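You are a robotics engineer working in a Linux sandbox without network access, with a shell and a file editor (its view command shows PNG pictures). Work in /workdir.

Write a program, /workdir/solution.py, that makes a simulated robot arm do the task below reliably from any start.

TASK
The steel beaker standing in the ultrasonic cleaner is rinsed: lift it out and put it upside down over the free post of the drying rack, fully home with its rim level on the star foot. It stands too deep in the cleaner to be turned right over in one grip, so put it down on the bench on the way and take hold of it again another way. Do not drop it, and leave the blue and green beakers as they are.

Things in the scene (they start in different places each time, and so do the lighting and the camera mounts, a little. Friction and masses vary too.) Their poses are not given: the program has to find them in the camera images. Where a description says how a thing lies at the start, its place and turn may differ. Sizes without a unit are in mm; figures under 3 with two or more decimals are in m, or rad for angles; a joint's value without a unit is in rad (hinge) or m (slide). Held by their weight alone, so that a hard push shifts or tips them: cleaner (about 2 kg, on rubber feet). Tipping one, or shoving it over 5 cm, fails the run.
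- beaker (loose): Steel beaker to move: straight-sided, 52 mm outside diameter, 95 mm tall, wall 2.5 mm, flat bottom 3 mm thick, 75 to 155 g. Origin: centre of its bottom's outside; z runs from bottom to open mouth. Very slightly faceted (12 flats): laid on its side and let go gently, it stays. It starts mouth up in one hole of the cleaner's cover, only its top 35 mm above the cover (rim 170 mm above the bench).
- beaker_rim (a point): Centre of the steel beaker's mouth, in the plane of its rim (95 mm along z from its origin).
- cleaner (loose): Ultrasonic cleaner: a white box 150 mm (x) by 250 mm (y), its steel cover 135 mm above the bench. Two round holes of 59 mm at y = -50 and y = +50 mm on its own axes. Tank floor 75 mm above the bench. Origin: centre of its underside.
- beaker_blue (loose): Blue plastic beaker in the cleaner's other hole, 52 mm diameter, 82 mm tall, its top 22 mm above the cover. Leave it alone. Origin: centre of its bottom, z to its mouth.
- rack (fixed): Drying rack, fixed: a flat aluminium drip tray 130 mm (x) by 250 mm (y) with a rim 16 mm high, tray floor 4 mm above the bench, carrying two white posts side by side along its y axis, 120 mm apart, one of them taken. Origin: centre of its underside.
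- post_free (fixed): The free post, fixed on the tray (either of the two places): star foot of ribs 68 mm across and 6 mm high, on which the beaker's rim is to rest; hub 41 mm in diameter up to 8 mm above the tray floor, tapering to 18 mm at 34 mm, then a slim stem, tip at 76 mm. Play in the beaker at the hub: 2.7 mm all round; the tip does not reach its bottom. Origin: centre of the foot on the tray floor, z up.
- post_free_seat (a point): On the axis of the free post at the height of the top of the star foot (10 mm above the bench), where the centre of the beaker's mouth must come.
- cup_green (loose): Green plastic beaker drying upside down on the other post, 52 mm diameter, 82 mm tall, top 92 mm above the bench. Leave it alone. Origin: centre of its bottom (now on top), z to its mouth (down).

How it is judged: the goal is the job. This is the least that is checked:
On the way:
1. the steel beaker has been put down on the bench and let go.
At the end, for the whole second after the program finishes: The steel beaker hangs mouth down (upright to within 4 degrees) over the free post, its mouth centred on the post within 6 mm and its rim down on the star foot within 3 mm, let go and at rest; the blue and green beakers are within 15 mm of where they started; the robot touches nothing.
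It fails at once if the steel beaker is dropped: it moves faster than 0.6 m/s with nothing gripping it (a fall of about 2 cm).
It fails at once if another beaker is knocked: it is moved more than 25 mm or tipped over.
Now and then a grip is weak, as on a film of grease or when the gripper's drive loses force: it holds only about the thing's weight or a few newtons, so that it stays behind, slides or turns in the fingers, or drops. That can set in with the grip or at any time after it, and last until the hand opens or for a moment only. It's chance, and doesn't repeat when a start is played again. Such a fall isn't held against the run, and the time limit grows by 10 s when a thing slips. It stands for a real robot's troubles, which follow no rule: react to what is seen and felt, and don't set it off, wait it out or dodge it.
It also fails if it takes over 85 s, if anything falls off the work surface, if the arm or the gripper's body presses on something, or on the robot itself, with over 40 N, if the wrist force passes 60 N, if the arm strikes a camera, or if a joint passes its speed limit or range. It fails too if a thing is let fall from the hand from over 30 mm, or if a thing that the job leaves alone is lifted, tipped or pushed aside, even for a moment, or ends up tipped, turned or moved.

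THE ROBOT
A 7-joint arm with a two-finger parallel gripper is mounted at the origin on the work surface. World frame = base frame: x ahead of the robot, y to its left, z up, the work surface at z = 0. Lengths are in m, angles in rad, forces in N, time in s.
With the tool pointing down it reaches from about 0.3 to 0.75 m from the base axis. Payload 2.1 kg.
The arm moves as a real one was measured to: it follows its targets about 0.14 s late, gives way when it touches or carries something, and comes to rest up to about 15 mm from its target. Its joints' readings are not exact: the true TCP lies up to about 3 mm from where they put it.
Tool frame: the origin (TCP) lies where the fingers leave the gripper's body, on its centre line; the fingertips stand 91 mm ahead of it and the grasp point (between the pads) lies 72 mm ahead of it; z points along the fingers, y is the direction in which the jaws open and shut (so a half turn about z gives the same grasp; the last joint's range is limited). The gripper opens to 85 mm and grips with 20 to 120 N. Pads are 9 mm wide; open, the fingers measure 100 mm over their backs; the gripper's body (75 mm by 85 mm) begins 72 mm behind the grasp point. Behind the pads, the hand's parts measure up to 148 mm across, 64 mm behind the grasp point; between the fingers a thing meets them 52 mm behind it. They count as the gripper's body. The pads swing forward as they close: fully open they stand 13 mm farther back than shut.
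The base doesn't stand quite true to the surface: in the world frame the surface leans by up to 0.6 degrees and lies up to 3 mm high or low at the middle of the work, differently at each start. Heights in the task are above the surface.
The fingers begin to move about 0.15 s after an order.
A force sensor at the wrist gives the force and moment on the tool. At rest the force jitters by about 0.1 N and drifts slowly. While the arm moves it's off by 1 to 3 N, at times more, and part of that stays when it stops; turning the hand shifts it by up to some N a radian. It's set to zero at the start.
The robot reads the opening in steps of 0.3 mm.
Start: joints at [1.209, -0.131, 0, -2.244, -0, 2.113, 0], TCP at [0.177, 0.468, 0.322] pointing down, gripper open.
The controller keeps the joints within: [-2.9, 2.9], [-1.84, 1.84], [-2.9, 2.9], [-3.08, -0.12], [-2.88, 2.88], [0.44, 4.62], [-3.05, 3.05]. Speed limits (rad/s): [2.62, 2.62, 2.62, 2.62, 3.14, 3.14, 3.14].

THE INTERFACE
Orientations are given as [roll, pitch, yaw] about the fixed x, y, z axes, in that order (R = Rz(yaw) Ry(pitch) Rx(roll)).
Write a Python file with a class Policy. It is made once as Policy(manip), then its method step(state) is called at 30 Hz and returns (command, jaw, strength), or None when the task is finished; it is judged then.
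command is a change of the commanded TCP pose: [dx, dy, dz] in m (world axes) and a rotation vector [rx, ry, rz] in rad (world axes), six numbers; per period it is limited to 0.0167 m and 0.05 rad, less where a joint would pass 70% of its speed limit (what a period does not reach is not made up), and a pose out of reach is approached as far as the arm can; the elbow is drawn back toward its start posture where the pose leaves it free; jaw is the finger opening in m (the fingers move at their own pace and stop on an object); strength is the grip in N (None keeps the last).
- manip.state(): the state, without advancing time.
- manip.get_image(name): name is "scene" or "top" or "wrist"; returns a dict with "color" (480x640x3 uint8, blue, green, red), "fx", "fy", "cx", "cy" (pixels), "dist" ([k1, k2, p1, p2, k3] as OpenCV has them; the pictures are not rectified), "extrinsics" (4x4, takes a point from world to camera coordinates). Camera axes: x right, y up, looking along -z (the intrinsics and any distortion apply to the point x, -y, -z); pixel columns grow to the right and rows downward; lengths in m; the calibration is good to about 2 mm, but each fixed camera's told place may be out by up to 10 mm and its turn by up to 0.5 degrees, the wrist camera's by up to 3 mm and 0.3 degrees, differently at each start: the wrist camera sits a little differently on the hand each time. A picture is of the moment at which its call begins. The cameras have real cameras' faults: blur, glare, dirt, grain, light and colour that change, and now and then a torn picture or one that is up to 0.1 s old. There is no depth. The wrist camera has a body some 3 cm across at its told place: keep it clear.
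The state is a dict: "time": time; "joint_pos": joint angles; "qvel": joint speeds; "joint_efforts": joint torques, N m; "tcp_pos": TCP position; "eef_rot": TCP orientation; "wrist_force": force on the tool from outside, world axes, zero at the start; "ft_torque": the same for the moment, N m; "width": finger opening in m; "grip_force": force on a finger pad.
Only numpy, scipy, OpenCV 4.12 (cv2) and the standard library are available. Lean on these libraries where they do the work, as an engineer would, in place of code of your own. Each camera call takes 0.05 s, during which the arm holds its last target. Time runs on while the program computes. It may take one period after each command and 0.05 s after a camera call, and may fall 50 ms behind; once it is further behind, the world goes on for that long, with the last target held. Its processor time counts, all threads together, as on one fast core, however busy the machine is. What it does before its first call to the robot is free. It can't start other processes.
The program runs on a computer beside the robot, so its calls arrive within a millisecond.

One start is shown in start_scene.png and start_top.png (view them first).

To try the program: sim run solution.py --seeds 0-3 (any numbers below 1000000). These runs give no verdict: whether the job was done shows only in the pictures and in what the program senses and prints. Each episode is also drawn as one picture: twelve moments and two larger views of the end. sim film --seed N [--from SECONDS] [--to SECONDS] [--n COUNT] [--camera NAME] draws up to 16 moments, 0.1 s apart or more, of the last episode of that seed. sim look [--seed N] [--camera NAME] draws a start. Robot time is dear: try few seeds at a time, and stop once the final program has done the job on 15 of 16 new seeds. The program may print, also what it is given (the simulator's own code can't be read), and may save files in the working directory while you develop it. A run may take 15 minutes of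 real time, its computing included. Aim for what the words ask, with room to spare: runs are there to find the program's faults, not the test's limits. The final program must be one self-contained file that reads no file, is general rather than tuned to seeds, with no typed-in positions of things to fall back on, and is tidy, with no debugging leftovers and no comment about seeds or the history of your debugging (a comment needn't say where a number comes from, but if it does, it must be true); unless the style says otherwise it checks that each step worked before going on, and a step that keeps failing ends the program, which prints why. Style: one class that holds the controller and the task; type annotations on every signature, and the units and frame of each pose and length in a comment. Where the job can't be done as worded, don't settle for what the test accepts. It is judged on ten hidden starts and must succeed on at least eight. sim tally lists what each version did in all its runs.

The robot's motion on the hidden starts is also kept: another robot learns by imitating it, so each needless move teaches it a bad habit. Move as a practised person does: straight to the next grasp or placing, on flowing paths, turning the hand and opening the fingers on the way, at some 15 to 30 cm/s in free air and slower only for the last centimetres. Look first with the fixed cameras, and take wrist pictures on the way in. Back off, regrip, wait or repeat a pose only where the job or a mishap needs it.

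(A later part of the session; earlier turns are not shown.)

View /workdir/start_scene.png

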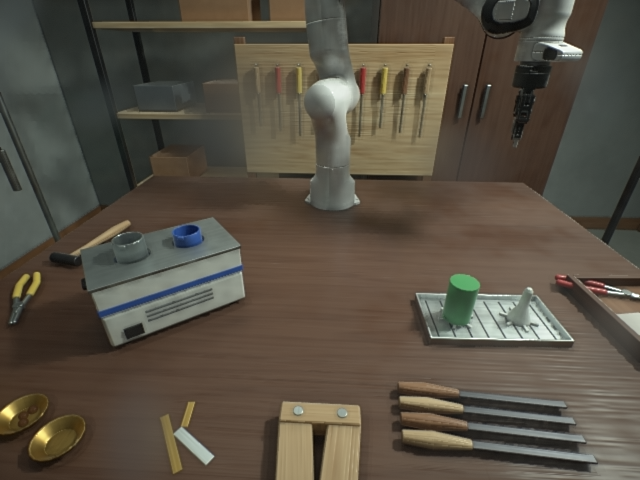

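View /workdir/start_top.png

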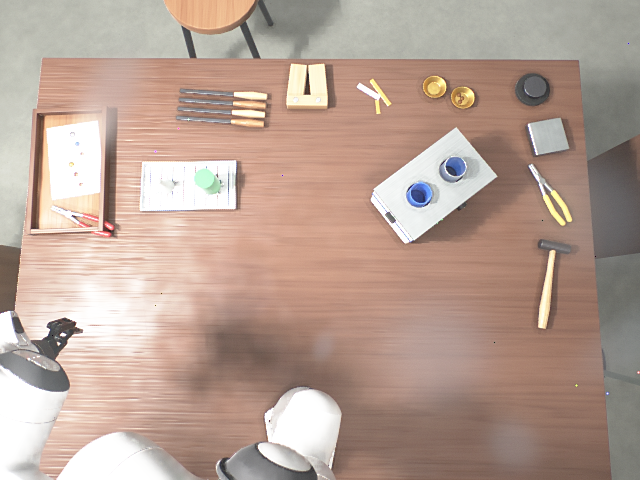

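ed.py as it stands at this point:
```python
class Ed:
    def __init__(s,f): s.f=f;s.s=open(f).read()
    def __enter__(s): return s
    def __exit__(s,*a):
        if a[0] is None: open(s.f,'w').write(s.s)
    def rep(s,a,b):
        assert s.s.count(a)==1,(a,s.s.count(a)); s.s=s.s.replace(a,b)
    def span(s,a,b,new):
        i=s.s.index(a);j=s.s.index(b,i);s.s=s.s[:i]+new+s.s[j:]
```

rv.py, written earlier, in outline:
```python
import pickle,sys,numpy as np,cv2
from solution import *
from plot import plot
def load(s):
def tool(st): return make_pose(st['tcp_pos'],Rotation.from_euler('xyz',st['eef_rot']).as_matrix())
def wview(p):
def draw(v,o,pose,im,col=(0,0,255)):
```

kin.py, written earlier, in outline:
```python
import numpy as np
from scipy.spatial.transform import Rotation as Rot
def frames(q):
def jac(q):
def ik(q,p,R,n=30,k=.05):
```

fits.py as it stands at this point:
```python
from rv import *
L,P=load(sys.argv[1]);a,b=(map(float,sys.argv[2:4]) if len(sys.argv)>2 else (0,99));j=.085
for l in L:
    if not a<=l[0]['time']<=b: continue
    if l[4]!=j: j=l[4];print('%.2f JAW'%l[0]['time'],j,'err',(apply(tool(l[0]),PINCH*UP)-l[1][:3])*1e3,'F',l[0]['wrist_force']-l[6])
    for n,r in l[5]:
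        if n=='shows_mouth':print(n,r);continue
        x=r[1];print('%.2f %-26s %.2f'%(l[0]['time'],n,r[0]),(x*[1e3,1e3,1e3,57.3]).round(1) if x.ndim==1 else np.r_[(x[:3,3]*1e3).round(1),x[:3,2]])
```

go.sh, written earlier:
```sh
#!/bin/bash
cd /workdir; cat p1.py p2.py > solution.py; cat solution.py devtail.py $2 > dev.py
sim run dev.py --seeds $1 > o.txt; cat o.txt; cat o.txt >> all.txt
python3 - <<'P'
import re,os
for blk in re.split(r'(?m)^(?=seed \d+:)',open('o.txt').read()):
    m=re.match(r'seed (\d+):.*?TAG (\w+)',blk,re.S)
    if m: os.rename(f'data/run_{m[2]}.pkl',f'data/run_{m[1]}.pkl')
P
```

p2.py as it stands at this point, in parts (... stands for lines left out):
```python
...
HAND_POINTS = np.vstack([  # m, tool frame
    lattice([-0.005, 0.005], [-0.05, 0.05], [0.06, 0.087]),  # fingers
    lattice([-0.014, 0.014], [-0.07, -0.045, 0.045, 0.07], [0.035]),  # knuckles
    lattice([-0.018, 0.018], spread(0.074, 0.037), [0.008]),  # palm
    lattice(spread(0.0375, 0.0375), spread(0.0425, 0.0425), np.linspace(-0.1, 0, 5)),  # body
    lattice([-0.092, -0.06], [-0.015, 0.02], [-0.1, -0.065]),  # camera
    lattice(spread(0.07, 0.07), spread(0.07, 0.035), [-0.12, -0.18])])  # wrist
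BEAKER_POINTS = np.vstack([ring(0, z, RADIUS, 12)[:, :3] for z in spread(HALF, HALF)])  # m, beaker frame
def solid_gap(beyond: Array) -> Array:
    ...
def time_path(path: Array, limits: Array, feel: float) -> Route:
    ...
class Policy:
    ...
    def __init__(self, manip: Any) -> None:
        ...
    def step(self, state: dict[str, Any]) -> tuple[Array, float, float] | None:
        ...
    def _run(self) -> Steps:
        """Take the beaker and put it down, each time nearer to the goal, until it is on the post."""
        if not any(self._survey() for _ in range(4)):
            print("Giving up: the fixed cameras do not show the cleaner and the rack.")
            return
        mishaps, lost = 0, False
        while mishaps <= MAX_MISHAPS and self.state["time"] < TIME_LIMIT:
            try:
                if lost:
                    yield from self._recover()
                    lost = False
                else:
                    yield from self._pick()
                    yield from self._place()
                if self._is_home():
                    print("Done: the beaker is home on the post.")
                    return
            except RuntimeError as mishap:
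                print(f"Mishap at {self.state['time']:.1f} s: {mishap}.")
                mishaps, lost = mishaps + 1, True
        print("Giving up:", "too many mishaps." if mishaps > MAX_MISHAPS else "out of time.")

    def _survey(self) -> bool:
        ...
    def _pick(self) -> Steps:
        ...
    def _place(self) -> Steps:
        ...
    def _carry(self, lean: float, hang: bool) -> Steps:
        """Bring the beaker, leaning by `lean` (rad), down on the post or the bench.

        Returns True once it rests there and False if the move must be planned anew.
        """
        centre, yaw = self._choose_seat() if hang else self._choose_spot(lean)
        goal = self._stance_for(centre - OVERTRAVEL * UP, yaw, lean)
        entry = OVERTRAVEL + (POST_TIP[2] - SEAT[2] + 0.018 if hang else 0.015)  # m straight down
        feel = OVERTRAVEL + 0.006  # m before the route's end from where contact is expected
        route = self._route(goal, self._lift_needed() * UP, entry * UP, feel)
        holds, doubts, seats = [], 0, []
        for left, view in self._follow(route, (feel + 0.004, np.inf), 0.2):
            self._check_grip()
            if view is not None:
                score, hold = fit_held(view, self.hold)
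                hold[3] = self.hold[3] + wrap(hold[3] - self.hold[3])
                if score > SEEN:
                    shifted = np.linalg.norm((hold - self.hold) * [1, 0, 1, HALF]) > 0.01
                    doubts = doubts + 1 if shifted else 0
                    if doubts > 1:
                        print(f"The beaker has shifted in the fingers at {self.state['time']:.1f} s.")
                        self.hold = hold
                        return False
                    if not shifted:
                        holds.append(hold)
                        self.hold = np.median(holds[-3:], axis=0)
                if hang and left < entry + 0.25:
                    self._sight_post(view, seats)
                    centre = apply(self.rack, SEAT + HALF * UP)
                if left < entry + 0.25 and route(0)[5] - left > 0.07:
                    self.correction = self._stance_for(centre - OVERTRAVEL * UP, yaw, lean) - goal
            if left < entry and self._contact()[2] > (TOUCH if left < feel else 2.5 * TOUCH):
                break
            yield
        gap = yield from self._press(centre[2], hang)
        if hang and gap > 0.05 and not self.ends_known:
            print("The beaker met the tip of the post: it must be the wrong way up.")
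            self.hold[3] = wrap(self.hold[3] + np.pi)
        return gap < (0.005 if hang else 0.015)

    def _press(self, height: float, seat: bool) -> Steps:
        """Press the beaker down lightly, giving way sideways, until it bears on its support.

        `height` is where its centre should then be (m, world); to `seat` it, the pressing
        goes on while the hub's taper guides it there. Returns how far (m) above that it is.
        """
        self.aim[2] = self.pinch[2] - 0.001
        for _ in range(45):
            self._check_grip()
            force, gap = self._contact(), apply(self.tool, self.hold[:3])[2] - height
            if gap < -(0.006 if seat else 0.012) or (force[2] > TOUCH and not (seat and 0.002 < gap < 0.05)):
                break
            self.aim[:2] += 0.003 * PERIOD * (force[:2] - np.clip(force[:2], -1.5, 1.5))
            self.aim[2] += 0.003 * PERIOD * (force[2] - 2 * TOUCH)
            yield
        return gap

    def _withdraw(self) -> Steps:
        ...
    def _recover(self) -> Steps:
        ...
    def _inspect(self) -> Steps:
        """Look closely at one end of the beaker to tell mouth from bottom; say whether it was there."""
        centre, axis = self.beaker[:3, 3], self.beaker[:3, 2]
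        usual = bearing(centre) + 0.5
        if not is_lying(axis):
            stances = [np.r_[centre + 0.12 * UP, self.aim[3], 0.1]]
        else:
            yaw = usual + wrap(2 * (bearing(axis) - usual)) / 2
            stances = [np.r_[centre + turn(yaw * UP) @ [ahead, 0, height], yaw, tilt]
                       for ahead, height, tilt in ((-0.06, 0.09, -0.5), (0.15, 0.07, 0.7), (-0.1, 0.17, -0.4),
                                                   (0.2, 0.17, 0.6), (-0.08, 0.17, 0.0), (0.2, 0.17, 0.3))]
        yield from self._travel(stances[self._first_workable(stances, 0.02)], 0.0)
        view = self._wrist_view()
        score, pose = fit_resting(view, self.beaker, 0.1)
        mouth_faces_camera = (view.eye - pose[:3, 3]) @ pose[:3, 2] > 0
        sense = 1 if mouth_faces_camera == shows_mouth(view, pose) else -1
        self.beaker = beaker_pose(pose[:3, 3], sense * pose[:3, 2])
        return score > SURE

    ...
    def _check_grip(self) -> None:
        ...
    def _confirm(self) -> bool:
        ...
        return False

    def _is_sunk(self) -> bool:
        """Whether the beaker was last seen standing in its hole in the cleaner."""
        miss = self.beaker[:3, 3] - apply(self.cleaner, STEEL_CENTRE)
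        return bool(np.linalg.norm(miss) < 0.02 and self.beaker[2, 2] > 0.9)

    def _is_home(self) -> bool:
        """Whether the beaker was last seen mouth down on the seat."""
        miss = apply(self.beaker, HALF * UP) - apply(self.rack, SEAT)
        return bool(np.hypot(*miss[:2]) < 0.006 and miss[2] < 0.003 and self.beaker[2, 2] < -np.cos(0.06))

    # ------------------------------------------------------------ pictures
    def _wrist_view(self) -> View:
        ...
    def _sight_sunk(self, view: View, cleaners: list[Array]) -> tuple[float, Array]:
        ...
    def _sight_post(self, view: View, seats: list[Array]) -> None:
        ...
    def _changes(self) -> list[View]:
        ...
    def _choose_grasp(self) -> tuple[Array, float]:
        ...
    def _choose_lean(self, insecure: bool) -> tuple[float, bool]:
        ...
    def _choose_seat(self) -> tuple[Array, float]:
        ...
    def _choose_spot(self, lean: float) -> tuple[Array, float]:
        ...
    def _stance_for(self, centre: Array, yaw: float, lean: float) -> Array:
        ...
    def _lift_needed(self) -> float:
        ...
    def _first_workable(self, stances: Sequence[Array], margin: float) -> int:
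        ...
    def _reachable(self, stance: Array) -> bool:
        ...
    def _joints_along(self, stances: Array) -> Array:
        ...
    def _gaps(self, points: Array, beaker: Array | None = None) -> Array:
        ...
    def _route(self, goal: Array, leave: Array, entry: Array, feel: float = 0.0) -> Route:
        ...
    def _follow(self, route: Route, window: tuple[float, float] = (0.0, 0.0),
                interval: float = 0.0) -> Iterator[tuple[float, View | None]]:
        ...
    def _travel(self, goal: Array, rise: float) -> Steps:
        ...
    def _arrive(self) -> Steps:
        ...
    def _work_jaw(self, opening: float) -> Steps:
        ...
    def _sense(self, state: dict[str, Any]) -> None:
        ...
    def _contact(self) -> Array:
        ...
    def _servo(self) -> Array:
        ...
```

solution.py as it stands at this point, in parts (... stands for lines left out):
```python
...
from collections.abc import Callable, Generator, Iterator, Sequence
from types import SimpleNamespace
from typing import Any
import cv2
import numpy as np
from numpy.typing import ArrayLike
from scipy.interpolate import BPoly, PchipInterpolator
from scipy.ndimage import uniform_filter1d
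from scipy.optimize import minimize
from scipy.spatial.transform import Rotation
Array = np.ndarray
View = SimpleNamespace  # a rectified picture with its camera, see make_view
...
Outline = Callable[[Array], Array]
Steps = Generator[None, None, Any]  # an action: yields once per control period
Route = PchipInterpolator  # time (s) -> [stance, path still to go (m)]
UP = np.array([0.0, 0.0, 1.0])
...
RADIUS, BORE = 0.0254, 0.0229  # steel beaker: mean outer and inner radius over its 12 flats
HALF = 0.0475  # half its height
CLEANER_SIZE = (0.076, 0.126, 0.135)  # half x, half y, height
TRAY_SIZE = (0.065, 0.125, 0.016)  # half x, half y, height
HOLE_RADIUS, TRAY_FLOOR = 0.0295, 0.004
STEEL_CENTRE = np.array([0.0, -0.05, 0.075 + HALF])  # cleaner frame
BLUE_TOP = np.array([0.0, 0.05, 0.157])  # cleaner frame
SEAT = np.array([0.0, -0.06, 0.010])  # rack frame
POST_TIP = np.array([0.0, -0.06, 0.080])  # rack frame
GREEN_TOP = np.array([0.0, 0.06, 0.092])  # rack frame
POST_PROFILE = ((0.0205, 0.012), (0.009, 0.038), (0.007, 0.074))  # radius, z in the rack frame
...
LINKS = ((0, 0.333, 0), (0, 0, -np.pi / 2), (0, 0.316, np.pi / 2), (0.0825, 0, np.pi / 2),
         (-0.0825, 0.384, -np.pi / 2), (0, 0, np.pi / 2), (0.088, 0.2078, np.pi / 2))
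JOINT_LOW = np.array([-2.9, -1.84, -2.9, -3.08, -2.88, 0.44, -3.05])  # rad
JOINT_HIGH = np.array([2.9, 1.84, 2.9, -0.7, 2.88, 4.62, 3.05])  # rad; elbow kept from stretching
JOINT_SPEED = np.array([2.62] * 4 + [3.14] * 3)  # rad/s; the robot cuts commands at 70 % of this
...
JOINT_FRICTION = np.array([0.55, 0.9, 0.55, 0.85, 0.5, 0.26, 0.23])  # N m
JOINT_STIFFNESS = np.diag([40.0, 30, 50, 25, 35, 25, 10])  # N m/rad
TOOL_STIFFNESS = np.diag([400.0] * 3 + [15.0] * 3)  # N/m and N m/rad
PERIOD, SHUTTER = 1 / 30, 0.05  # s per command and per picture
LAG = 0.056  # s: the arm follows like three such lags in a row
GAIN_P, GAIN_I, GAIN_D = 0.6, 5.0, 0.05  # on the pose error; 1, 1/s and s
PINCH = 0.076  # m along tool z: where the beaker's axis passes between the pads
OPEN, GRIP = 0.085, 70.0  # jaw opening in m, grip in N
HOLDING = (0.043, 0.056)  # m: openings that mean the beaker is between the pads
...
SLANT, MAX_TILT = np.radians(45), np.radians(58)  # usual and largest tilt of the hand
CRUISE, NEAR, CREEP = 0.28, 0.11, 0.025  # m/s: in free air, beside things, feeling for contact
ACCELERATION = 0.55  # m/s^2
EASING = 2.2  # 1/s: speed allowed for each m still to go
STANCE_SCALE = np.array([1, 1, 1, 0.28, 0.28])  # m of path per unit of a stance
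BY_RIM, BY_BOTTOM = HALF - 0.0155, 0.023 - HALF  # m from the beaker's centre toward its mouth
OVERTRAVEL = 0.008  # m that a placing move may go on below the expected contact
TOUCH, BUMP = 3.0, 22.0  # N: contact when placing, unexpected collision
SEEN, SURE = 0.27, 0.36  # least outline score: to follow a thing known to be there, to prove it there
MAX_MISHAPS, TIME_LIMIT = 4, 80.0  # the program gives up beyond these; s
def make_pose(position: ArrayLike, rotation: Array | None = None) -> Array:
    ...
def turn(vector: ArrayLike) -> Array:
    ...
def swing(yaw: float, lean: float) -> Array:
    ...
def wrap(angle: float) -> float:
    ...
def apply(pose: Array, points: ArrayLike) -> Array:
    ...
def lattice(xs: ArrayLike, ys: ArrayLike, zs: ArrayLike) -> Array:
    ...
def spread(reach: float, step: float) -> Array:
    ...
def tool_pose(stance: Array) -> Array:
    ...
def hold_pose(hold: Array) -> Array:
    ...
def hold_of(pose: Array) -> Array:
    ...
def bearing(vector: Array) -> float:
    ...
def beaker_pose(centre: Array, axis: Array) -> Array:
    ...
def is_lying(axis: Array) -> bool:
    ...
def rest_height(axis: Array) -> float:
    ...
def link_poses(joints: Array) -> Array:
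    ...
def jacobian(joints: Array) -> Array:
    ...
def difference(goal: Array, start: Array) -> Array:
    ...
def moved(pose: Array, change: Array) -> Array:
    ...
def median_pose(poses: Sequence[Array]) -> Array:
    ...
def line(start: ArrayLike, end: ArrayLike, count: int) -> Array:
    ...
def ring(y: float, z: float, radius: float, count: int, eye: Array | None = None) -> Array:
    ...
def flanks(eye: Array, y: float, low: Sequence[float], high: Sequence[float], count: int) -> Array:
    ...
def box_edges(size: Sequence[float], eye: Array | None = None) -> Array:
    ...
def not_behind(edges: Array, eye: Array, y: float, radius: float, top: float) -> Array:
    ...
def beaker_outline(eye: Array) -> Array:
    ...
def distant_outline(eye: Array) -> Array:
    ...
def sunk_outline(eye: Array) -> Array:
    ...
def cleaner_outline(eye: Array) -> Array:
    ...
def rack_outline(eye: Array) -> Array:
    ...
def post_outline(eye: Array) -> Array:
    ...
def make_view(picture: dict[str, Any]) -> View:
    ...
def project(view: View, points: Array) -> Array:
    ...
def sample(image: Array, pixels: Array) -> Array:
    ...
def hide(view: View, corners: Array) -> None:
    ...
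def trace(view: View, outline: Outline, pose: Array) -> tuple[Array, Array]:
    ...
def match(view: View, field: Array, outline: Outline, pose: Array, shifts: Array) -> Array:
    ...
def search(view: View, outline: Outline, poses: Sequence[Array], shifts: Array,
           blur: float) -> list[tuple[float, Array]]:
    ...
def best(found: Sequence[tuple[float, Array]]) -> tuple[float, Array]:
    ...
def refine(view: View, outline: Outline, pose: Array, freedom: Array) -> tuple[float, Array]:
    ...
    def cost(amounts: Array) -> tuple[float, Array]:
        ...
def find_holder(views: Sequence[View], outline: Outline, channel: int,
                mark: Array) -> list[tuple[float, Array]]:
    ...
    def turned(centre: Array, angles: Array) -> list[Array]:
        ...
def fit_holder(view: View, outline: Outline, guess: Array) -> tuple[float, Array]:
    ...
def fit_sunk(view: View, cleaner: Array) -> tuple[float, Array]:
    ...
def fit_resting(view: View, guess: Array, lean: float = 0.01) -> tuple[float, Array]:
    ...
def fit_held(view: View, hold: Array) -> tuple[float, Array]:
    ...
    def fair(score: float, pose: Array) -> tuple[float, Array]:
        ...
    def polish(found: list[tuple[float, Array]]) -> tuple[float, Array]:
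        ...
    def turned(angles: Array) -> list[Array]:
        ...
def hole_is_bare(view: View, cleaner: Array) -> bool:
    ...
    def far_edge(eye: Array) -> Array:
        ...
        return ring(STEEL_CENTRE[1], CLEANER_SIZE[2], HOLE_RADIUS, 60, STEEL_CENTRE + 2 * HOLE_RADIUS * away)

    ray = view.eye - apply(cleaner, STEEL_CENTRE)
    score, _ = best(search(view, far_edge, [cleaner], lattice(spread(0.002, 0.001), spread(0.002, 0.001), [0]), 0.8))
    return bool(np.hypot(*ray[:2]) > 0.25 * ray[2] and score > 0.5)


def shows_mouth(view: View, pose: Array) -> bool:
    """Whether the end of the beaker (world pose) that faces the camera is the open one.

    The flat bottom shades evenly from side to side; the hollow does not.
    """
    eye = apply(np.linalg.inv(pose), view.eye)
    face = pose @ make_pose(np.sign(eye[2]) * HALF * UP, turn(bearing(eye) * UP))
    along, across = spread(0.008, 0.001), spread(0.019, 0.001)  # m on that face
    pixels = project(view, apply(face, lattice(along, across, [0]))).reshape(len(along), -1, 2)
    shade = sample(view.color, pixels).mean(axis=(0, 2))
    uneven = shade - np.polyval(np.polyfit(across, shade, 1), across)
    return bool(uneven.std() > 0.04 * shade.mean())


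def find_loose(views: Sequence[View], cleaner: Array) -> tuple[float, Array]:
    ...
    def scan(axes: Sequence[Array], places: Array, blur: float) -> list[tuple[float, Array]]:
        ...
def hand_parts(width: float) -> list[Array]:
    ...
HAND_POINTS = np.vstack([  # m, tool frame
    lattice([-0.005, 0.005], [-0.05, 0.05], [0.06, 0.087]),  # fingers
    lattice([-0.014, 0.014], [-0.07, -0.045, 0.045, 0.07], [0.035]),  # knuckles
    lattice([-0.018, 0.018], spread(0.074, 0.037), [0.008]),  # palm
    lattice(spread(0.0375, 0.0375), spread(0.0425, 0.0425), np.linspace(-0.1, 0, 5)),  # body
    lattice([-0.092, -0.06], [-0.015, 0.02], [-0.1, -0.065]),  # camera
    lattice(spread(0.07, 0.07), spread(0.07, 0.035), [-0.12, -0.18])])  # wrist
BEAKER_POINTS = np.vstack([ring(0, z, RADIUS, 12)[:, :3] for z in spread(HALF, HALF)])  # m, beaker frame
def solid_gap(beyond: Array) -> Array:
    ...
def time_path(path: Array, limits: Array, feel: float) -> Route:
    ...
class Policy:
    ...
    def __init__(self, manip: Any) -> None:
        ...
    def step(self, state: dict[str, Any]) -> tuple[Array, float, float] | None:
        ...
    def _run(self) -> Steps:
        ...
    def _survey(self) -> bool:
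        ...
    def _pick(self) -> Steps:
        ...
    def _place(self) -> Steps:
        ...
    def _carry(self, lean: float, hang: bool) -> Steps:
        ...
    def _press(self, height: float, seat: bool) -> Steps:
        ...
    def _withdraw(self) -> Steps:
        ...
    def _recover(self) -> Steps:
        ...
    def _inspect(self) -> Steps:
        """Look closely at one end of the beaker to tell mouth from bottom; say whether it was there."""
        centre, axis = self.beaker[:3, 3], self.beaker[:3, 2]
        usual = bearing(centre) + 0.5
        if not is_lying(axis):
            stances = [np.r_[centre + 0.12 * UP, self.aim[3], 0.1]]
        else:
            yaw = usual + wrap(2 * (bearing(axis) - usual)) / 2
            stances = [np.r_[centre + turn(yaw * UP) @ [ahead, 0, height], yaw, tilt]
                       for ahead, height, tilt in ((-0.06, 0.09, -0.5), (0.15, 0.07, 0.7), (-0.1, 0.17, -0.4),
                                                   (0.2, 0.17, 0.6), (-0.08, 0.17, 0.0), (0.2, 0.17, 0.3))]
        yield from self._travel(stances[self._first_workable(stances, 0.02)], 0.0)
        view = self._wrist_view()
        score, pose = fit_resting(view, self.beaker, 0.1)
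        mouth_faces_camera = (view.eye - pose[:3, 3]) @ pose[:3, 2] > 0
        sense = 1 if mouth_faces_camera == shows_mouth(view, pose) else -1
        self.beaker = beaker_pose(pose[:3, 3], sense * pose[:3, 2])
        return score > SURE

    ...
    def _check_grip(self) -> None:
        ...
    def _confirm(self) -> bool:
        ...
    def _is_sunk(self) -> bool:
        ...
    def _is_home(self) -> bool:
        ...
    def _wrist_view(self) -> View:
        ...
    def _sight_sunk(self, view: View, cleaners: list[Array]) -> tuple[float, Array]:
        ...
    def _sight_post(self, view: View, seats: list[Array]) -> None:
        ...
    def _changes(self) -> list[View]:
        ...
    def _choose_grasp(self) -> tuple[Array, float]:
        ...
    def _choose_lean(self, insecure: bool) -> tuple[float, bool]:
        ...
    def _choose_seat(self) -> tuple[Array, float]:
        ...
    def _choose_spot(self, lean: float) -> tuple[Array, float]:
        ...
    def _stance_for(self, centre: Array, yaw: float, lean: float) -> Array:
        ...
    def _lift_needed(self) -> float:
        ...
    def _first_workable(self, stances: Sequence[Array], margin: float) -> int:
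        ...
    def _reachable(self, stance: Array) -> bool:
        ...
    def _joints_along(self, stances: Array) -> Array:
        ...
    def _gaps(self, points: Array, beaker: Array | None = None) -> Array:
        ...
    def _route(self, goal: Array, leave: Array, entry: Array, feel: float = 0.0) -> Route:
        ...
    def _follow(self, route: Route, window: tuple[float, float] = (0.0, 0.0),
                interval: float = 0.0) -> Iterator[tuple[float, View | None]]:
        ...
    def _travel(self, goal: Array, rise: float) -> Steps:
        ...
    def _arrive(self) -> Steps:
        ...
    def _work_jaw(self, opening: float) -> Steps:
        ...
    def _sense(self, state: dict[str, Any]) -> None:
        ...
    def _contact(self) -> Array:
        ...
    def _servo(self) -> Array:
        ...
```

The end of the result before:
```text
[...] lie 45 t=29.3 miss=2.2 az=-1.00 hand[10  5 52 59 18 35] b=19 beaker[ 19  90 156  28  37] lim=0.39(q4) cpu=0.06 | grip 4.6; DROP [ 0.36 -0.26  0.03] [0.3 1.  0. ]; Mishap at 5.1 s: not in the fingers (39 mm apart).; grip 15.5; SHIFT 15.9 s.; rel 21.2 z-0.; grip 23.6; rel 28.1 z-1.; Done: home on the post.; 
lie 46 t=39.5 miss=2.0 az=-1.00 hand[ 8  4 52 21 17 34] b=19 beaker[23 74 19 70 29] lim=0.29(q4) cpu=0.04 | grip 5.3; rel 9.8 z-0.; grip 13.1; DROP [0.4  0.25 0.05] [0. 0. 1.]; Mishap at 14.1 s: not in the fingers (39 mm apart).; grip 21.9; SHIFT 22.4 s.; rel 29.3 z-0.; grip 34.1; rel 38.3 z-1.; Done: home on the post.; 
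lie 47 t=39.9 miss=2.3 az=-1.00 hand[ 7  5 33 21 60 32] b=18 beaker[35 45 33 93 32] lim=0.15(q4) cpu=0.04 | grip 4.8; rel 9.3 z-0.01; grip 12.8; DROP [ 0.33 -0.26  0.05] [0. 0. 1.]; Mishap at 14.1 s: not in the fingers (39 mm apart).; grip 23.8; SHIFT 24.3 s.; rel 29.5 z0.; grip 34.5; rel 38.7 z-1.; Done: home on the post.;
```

```bash
cd /workdir; python3 - <<'E'
from ed import Ed
with Ed('p2.py') as e:
    e.span("        for _ in range(45):","        return gap\n",'''        for _ in range(45):
            yield
            self._check_grip()
            force, gap = self._contact(), apply(self.tool, self.hold[:3])[2] - height
            on_taper = seat and 0.002 < gap < 0.05
            if gap < -(0.006 if seat else 0.012) or (force[2] > TOUCH / 2 and not on_taper):
                break
            self.aim[:2] += 0.003 * PERIOD * (force[:2] - np.clip(force[:2], -1.5, 1.5))
            self.aim[2] += 0.003 * PERIOD * (force[2] - 2 * TOUCH)
''')
    e.rep("stances = [np.r_[centre + 0.12 * UP, self.aim[3], 0.1]]","stances = [np.r_[centre + height * UP, usual + 1.0, 0.1] for height in (0.12, 0.2)]")
    e.rep('''                    print("Done: the beaker is home on the post.")''','''                    aside, above, lean = self._miss()
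                    print(f"Done: the rim is seen {1000 * aside:.1f} mm off the post's axis and "
                          f"{1000 * above:.1f} mm above the foot, leaning {np.degrees(lean):.1f} degrees.")''')
    e.span("    def _is_home","    # -----",'''    def _miss(self) -> tuple[float, float, float]:
        """How far (m) beside and above the seat the rim's centre was last seen, and its lean (rad)."""
        offset = apply(self.beaker, HALF * UP) - apply(self.rack, SEAT)
        return np.hypot(*offset[:2]), offset[2], np.arccos(np.clip(-self.beaker[2, 2], -1, 1))

    def _is_home(self) -> bool:
        """Whether the beaker was last seen mouth down on the seat."""
        return bool(np.all(np.less(self._miss(), (0.006, 0.003, 0.06))))

''')
E
./go.sh 13-18
```

```text
seed 13: ran (20.06 s, 0.29 s of it while the program computed)
  peaks (forces smoothed over 0.04 s; joint_speed as a share of its limit): {'wrist_N': 4.05, 'joint_speed': 0.52}
  printed:
    TAG d934f525
    Done: the rim is seen 0.5 mm off the post's axis and 0.2 mm above the foot, leaning 1.1 degrees.
seed 14: ran (19.83 s, 0.28 s of it while the program computed)
  peaks (forces smoothed over 0.04 s; joint_speed as a share of its limit): {'wrist_N': 4.36, 'joint_speed': 0.48}
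  printed:
    TAG 9fc6ac27
    Done: the rim is seen 1.2 mm off the post's axis and 0.9 mm above the foot, leaning 0.2 degrees.
seed 15: ran (19.8 s, 0.27 s of it while the program computed)
  peaks (forces smoothed over 0.04 s; joint_speed as a share of its limit): {'wrist_N': 9.68, 'joint_speed': 0.5}
  printed:
    TAG 1ea0b0f6
    Done: the rim is seen 1.4 mm off the post's axis and -0.3 mm above the foot, leaning 1.3 degrees.
seed 16: ran (19.91 s, 0.28 s of it while the program computed)
  peaks (forces smoothed over 0.04 s; joint_speed as a share of its limit): {'wrist_N': 4.85, 'joint_speed': 0.52}
  printed:
    TAG 531a975f
    Done: the rim is seen 0.7 mm off the post's axis and 0.2 mm above the foot, leaning 0.7 degrees.
seed 17: ran (19.91 s, 0.26 s of it while the program computed)
  peaks (forces smoothed over 0.04 s; joint_speed as a share of its limit): {'wrist_N': 5.65, 'joint_speed': 0.47}
  printed:
    TAG 7bab728d
    Done: the rim is seen 1.0 mm off the post's axis and 0.7 mm above the foot, leaning 1.4 degrees.
seed 18: ran (19.13 s, 0.27 s of it while the program computed)
  peaks (forces smoothed over 0.04 s; joint_speed as a share of its limit): {'wrist_N': 5.09, 'joint_speed': 0.53}
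  printed:
    TAG cff80a0b
    Done: the rim is seen 1.1 mm off the post's axis and 0.5 mm above the foot, leaning 0.3 degrees.
seed 13 drawn, picture: /workdir/pics/film_40_13.png
seed 14 drawn, picture: /workdir/pics/film_40_14.png
seed 15 drawn, picture: /workdir/pics/film_40_15.png
seed 16 drawn, picture: /workdir/pics/film_40_16.png
seed 17 drawn, picture: /workdir/pics/film_40_17.png
seed 18 drawn, picture: /workdir/pics/film_40_18.png
6 run
```

```bash
cd /workdir; cat > summ.py <<'E'
from rv import *
from kin import LO,HI
for s in map(int,sys.argv[1:]):
    L,P=load(s);D={}
    for l in L:
        for n,r in l[5]:
            if n!='shows_mouth':D.setdefault(n[4:].replace('holder_','')[:7],[]).append(r[0])
    g=lambda k:np.array([l[0][k] for l in L]);q=g('joint_pos');t=g('time');w=g('width');gf=g('grip_force');jaw=np.array([l[4] for l in L])
    weak=t[(jaw==0)&(w<.052)&(gf<55)];F=np.array([l[0]['wrist_force']-l[6] for l in L]);tr=View(cleaner=P[-1][3]['cleaner'],rack=P[-1][3]['rack'])
    gap=Policy._gaps(tr,np.array([apply(tool(l[0]),HAND_POINTS) for l in L])).min((1,2))
    print(s,{k:'%.2f/%.2f'%(min(v),np.median(v)) for k,v in D.items()},'lim %.2f'%np.minimum(q-LO,HI-q).min(),'weak',len(weak),weak[[0,-1]] if len(weak)>3 else '','Fxy %.1f@%.1f'%(np.hypot(*F[:,:2].T).max(),t[np.hypot(*F[:,:2].T).argmax()]),'Fz %.1f@%.1f'%(F[:,2].max(),t[F[:,2].argmax()]),(gap*1e3).astype(int))
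E
python3 summ.py 13 14 15 16 17 18; python3 rv.py 15; python3 - <<'E'
import cv2,numpy as np
I=[cv2.imread(f'pics/film_40_{s}.png')[675:,:600] for s in range(13,19)]
cv2.imwrite('c.png',np.vstack([np.hstack(I[:3]),np.hstack(I[3:])]))
E
```

View /workdir/a.png

View /workdir/c.png

```text
13 {'cleaner': '0.66/0.67', 'sunk': '0.44/0.52', 'held': '0.38/0.56', 'resting': '0.48/0.58', 'post_ou': '0.23/0.47'} lim 0.43 weak 2  Fxy 2.5@17.3 Fz 8.9@13.2 [14  8 54 24 83 32]
14 {'cleaner': '0.62/0.66', 'sunk': '0.52/0.56', 'held': '0.32/0.48', 'resting': '0.29/0.44', 'post_ou': '0.27/0.42'} lim 0.48 weak 2  Fxy 2.0@11.5 Fz 9.1@12.8 [13  7 55 48 21 34]
15 {'cleaner': '0.60/0.65', 'sunk': '0.52/0.58', 'held': '0.31/0.49', 'resting': '0.45/0.53', 'post_ou': '0.11/0.54'} lim 0.29 weak 2  Fxy 7.8@5.0 Fz 10.4@13.1 [11  8 35 49 65 28]
16 {'cleaner': '0.60/0.68', 'sunk': '0.37/0.55', 'held': '0.41/0.49', 'resting': '0.35/0.54', 'post_ou': '0.16/0.46'} lim 0.35 weak 2  Fxy 3.2@5.2 Fz 9.8@13.1 [16  5 55 22 65 35]
17 {'cleaner': '0.53/0.58', 'sunk': '0.29/0.39', 'held': '0.38/0.47', 'resting': '0.35/0.41', 'post_ou': '0.18/0.40'} lim 0.49 weak 2  Fxy 3.9@5.3 Fz 8.1@17.1 [15  8 55 74 73 34]
18 {'cleaner': '0.55/0.69', 'sunk': '0.51/0.53', 'held': '0.38/0.43', 'resting': '0.43/0.48', 'post_ou': '0.23/0.52'} lim 0.17 weak 2  Fxy 2.6@16.4 Fz 11.2@12.5 [14  7 34 51 53 27]
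```

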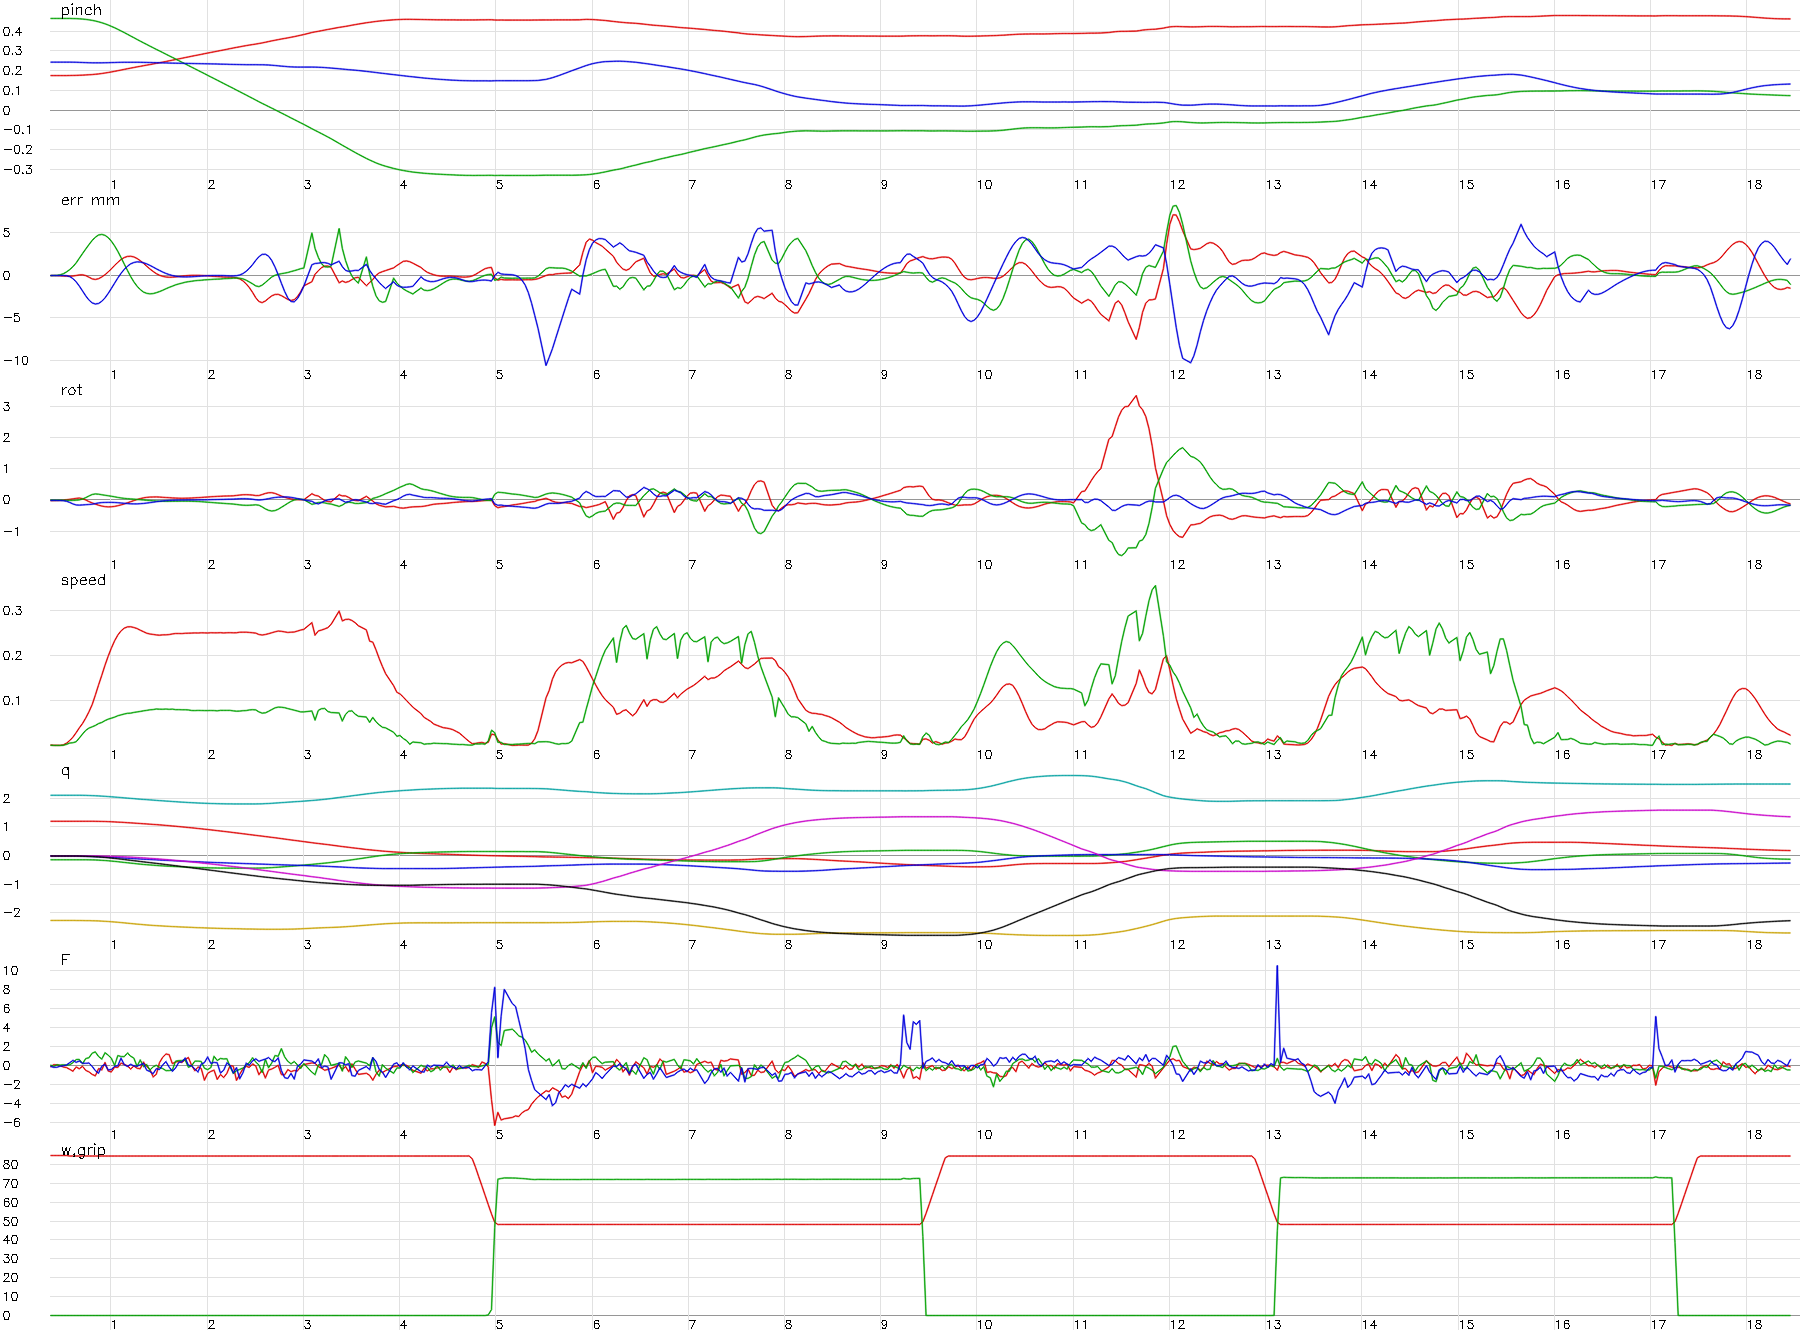

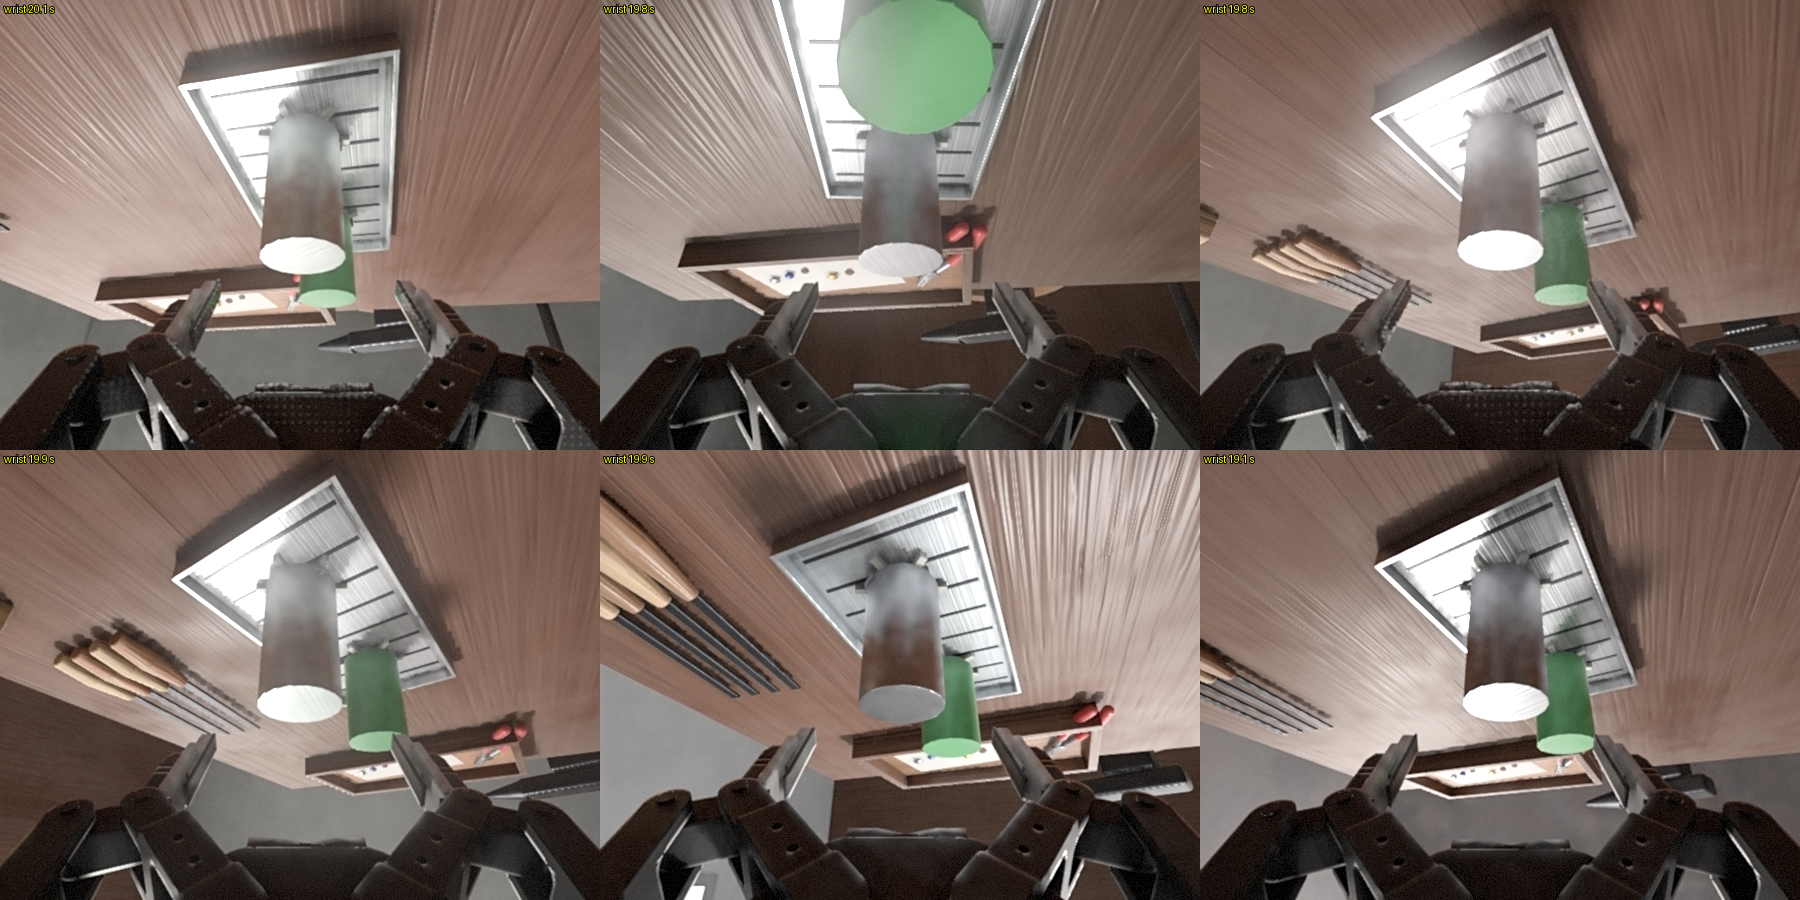

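```bash
cd /workdir; python3 - <<'E'
from rv import *
L,P=load(15)
for a,b in zip(L,L[1:]):
    t=b[0]['time']
    if 10.6<t<12.2:
        Ji=np.linalg.pinv(jacobian(b[0]['joint_pos']));f=lambda d:np.max(np.abs(Ji@d)/(PERIOD*JOINT_SPEED))
        print('%.2f dt %.3f aim %.2f cmd %.2f meas %.2f  cmd-aim %.1f deg  tilt %.2f'%(t,t-a[0]['time'],f(difference(tool_pose(b[1]),tool_pose(a[1]))),f(difference(b[3],a[3])),np.max(np.abs(b[0]['qvel'])/JOINT_SPEED),np.degrees(-difference(b[3],tool_pose(b[1]))[3:]@b[3][:3,1]),b[1][4]))
E
for s in 1 3 14; do python3 fits.py $s | tail -1; done
```

```text
10.63 dt 0.033 aim 0.39 cmd 0.38 meas 0.43  cmd-aim 0.1 deg  tilt -0.23
10.67 dt 0.033 aim 0.39 cmd 0.38 meas 0.43  cmd-aim 0.1 deg  tilt -0.21
10.70 dt 0.033 aim 0.40 cmd 0.38 meas 0.43  cmd-aim 0.0 deg  tilt -0.20
10.73 dt 0.033 aim 0.40 cmd 0.39 meas 0.43  cmd-aim 0.0 deg  tilt -0.18
10.77 dt 0.033 aim 0.41 cmd 0.39 meas 0.44  cmd-aim 0.0 deg  tilt -0.17
10.80 dt 0.033 aim 0.41 cmd 0.39 meas 0.44  cmd-aim -0.0 deg  tilt -0.15
10.83 dt 0.033 aim 0.42 cmd 0.40 meas 0.44  cmd-aim -0.0 deg  tilt -0.14
10.87 dt 0.033 aim 0.42 cmd 0.41 meas 0.44  cmd-aim -0.0 deg  tilt -0.12
10.90 dt 0.033 aim 0.43 cmd 0.42 meas 0.44  cmd-aim -0.1 deg  tilt -0.11
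10.93 dt 0.033 aim 0.45 cmd 0.44 meas 0.43  cmd-aim -0.1 deg  tilt -0.09
10.97 dt 0.033 aim 0.47 cmd 0.47 meas 0.43  cmd-aim -0.1 deg  tilt -0.08
11.00 dt 0.033 aim 0.87 cmd 0.65 meas 0.43  cmd-aim -0.6 deg  tilt -0.05
11.08 dt 0.083 aim 0.94 cmd 0.65 meas 0.41  cmd-aim -1.1 deg  tilt -0.01
11.12 dt 0.033 aim 0.57 cmd 0.65 meas 0.32  cmd-aim -0.9 deg  tilt 0.01
11.15 dt 0.033 aim 0.60 cmd 0.65 meas 0.33  cmd-aim -0.7 deg  tilt 0.03
11.18 dt 0.033 aim 0.62 cmd 0.65 meas 0.38  cmd-aim -0.6 deg  tilt 0.05
11.22 dt 0.033 aim 0.63 cmd 0.65 meas 0.42  cmd-aim -0.6 deg  tilt 0.08
11.25 dt 0.033 aim 0.64 cmd 0.65 meas 0.44  cmd-aim -0.6 deg  tilt 0.11
11.28 dt 0.033 aim 1.14 cmd 0.65 meas 0.45  cmd-aim -1.8 deg  tilt 0.16
11.37 dt 0.083 aim 1.04 cmd 0.65 meas 0.42  cmd-aim -3.0 deg  tilt 0.21
11.40 dt 0.033 aim 0.58 cmd 0.65 meas 0.33  cmd-aim -2.7 deg  tilt 0.24
11.43 dt 0.033 aim 0.56 cmd 0.65 meas 0.31  cmd-aim -2.3 deg  tilt 0.28
11.47 dt 0.033 aim 0.54 cmd 0.65 meas 0.34  cmd-aim -1.9 deg  tilt 0.31
11.50 dt 0.033 aim 0.50 cmd 0.65 meas 0.37  cmd-aim -1.3 deg  tilt 0.34
11.53 dt 0.033 aim 0.46 cmd 0.65 meas 0.38  cmd-aim -0.6 deg  tilt 0.37
11.57 dt 0.033 aim 0.71 cmd 0.65 meas 0.39  cmd-aim -0.9 deg  tilt 0.43
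11.65 dt 0.083 aim 0.52 cmd 0.52 meas 0.38  cmd-aim -1.0 deg  tilt 0.48
11.68 dt 0.033 aim 0.28 cmd 0.49 meas 0.31  cmd-aim 0.3 deg  tilt 0.51
11.72 dt 0.033 aim 0.27 cmd 0.50 meas 0.33  cmd-aim 1.7 deg  tilt 0.53
11.75 dt 0.033 aim 0.25 cmd 0.50 meas 0.38  cmd-aim 3.1 deg  tilt 0.56
11.78 dt 0.033 aim 0.23 cmd 0.50 meas 0.42  cmd-aim 4.7 deg  tilt 0.58
11.82 dt 0.033 aim 0.22 cmd 0.25 meas 0.45  cmd-aim 4.9 deg  tilt 0.60
11.85 dt 0.033 aim 0.34 cmd 0.19 meas 0.47  cmd-aim 4.2 deg  tilt 0.63
11.93 dt 0.083 aim 0.31 cmd 0.22 meas 0.37  cmd-aim 4.0 deg  tilt 0.66
11.97 dt 0.033 aim 0.16 cmd 0.14 meas 0.33  cmd-aim 3.5 deg  tilt 0.68
12.00 dt 0.033 aim 0.16 cmd 0.15 meas 0.28  cmd-aim 3.5 deg  tilt 0.69
12.03 dt 0.033 aim 0.15 cmd 0.12 meas 0.25  cmd-aim 3.2 deg  tilt 0.70
12.07 dt 0.033 aim 0.14 cmd 0.13 meas 0.20  cmd-aim 2.9 deg  tilt 0.72
12.10 dt 0.033 aim 0.13 cmd 0.11 meas 0.17  cmd-aim 2.6 deg  tilt 0.73
12.13 dt 0.033 aim 0.19 cmd 0.17 meas 0.13  cmd-aim 2.4 deg  tilt 0.74
18.76 fit_resting                0.54 [553.7   205.1    55.7    -0.013   0.012  -1.   ]
16.09 fit_resting                0.70 [568.    309.1    56.1     0.01    0.013  -1.   ]
18.48 fit_resting                0.38 [515.9   384.1    54.9    -0.004  -0.002  -1.   ]
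```

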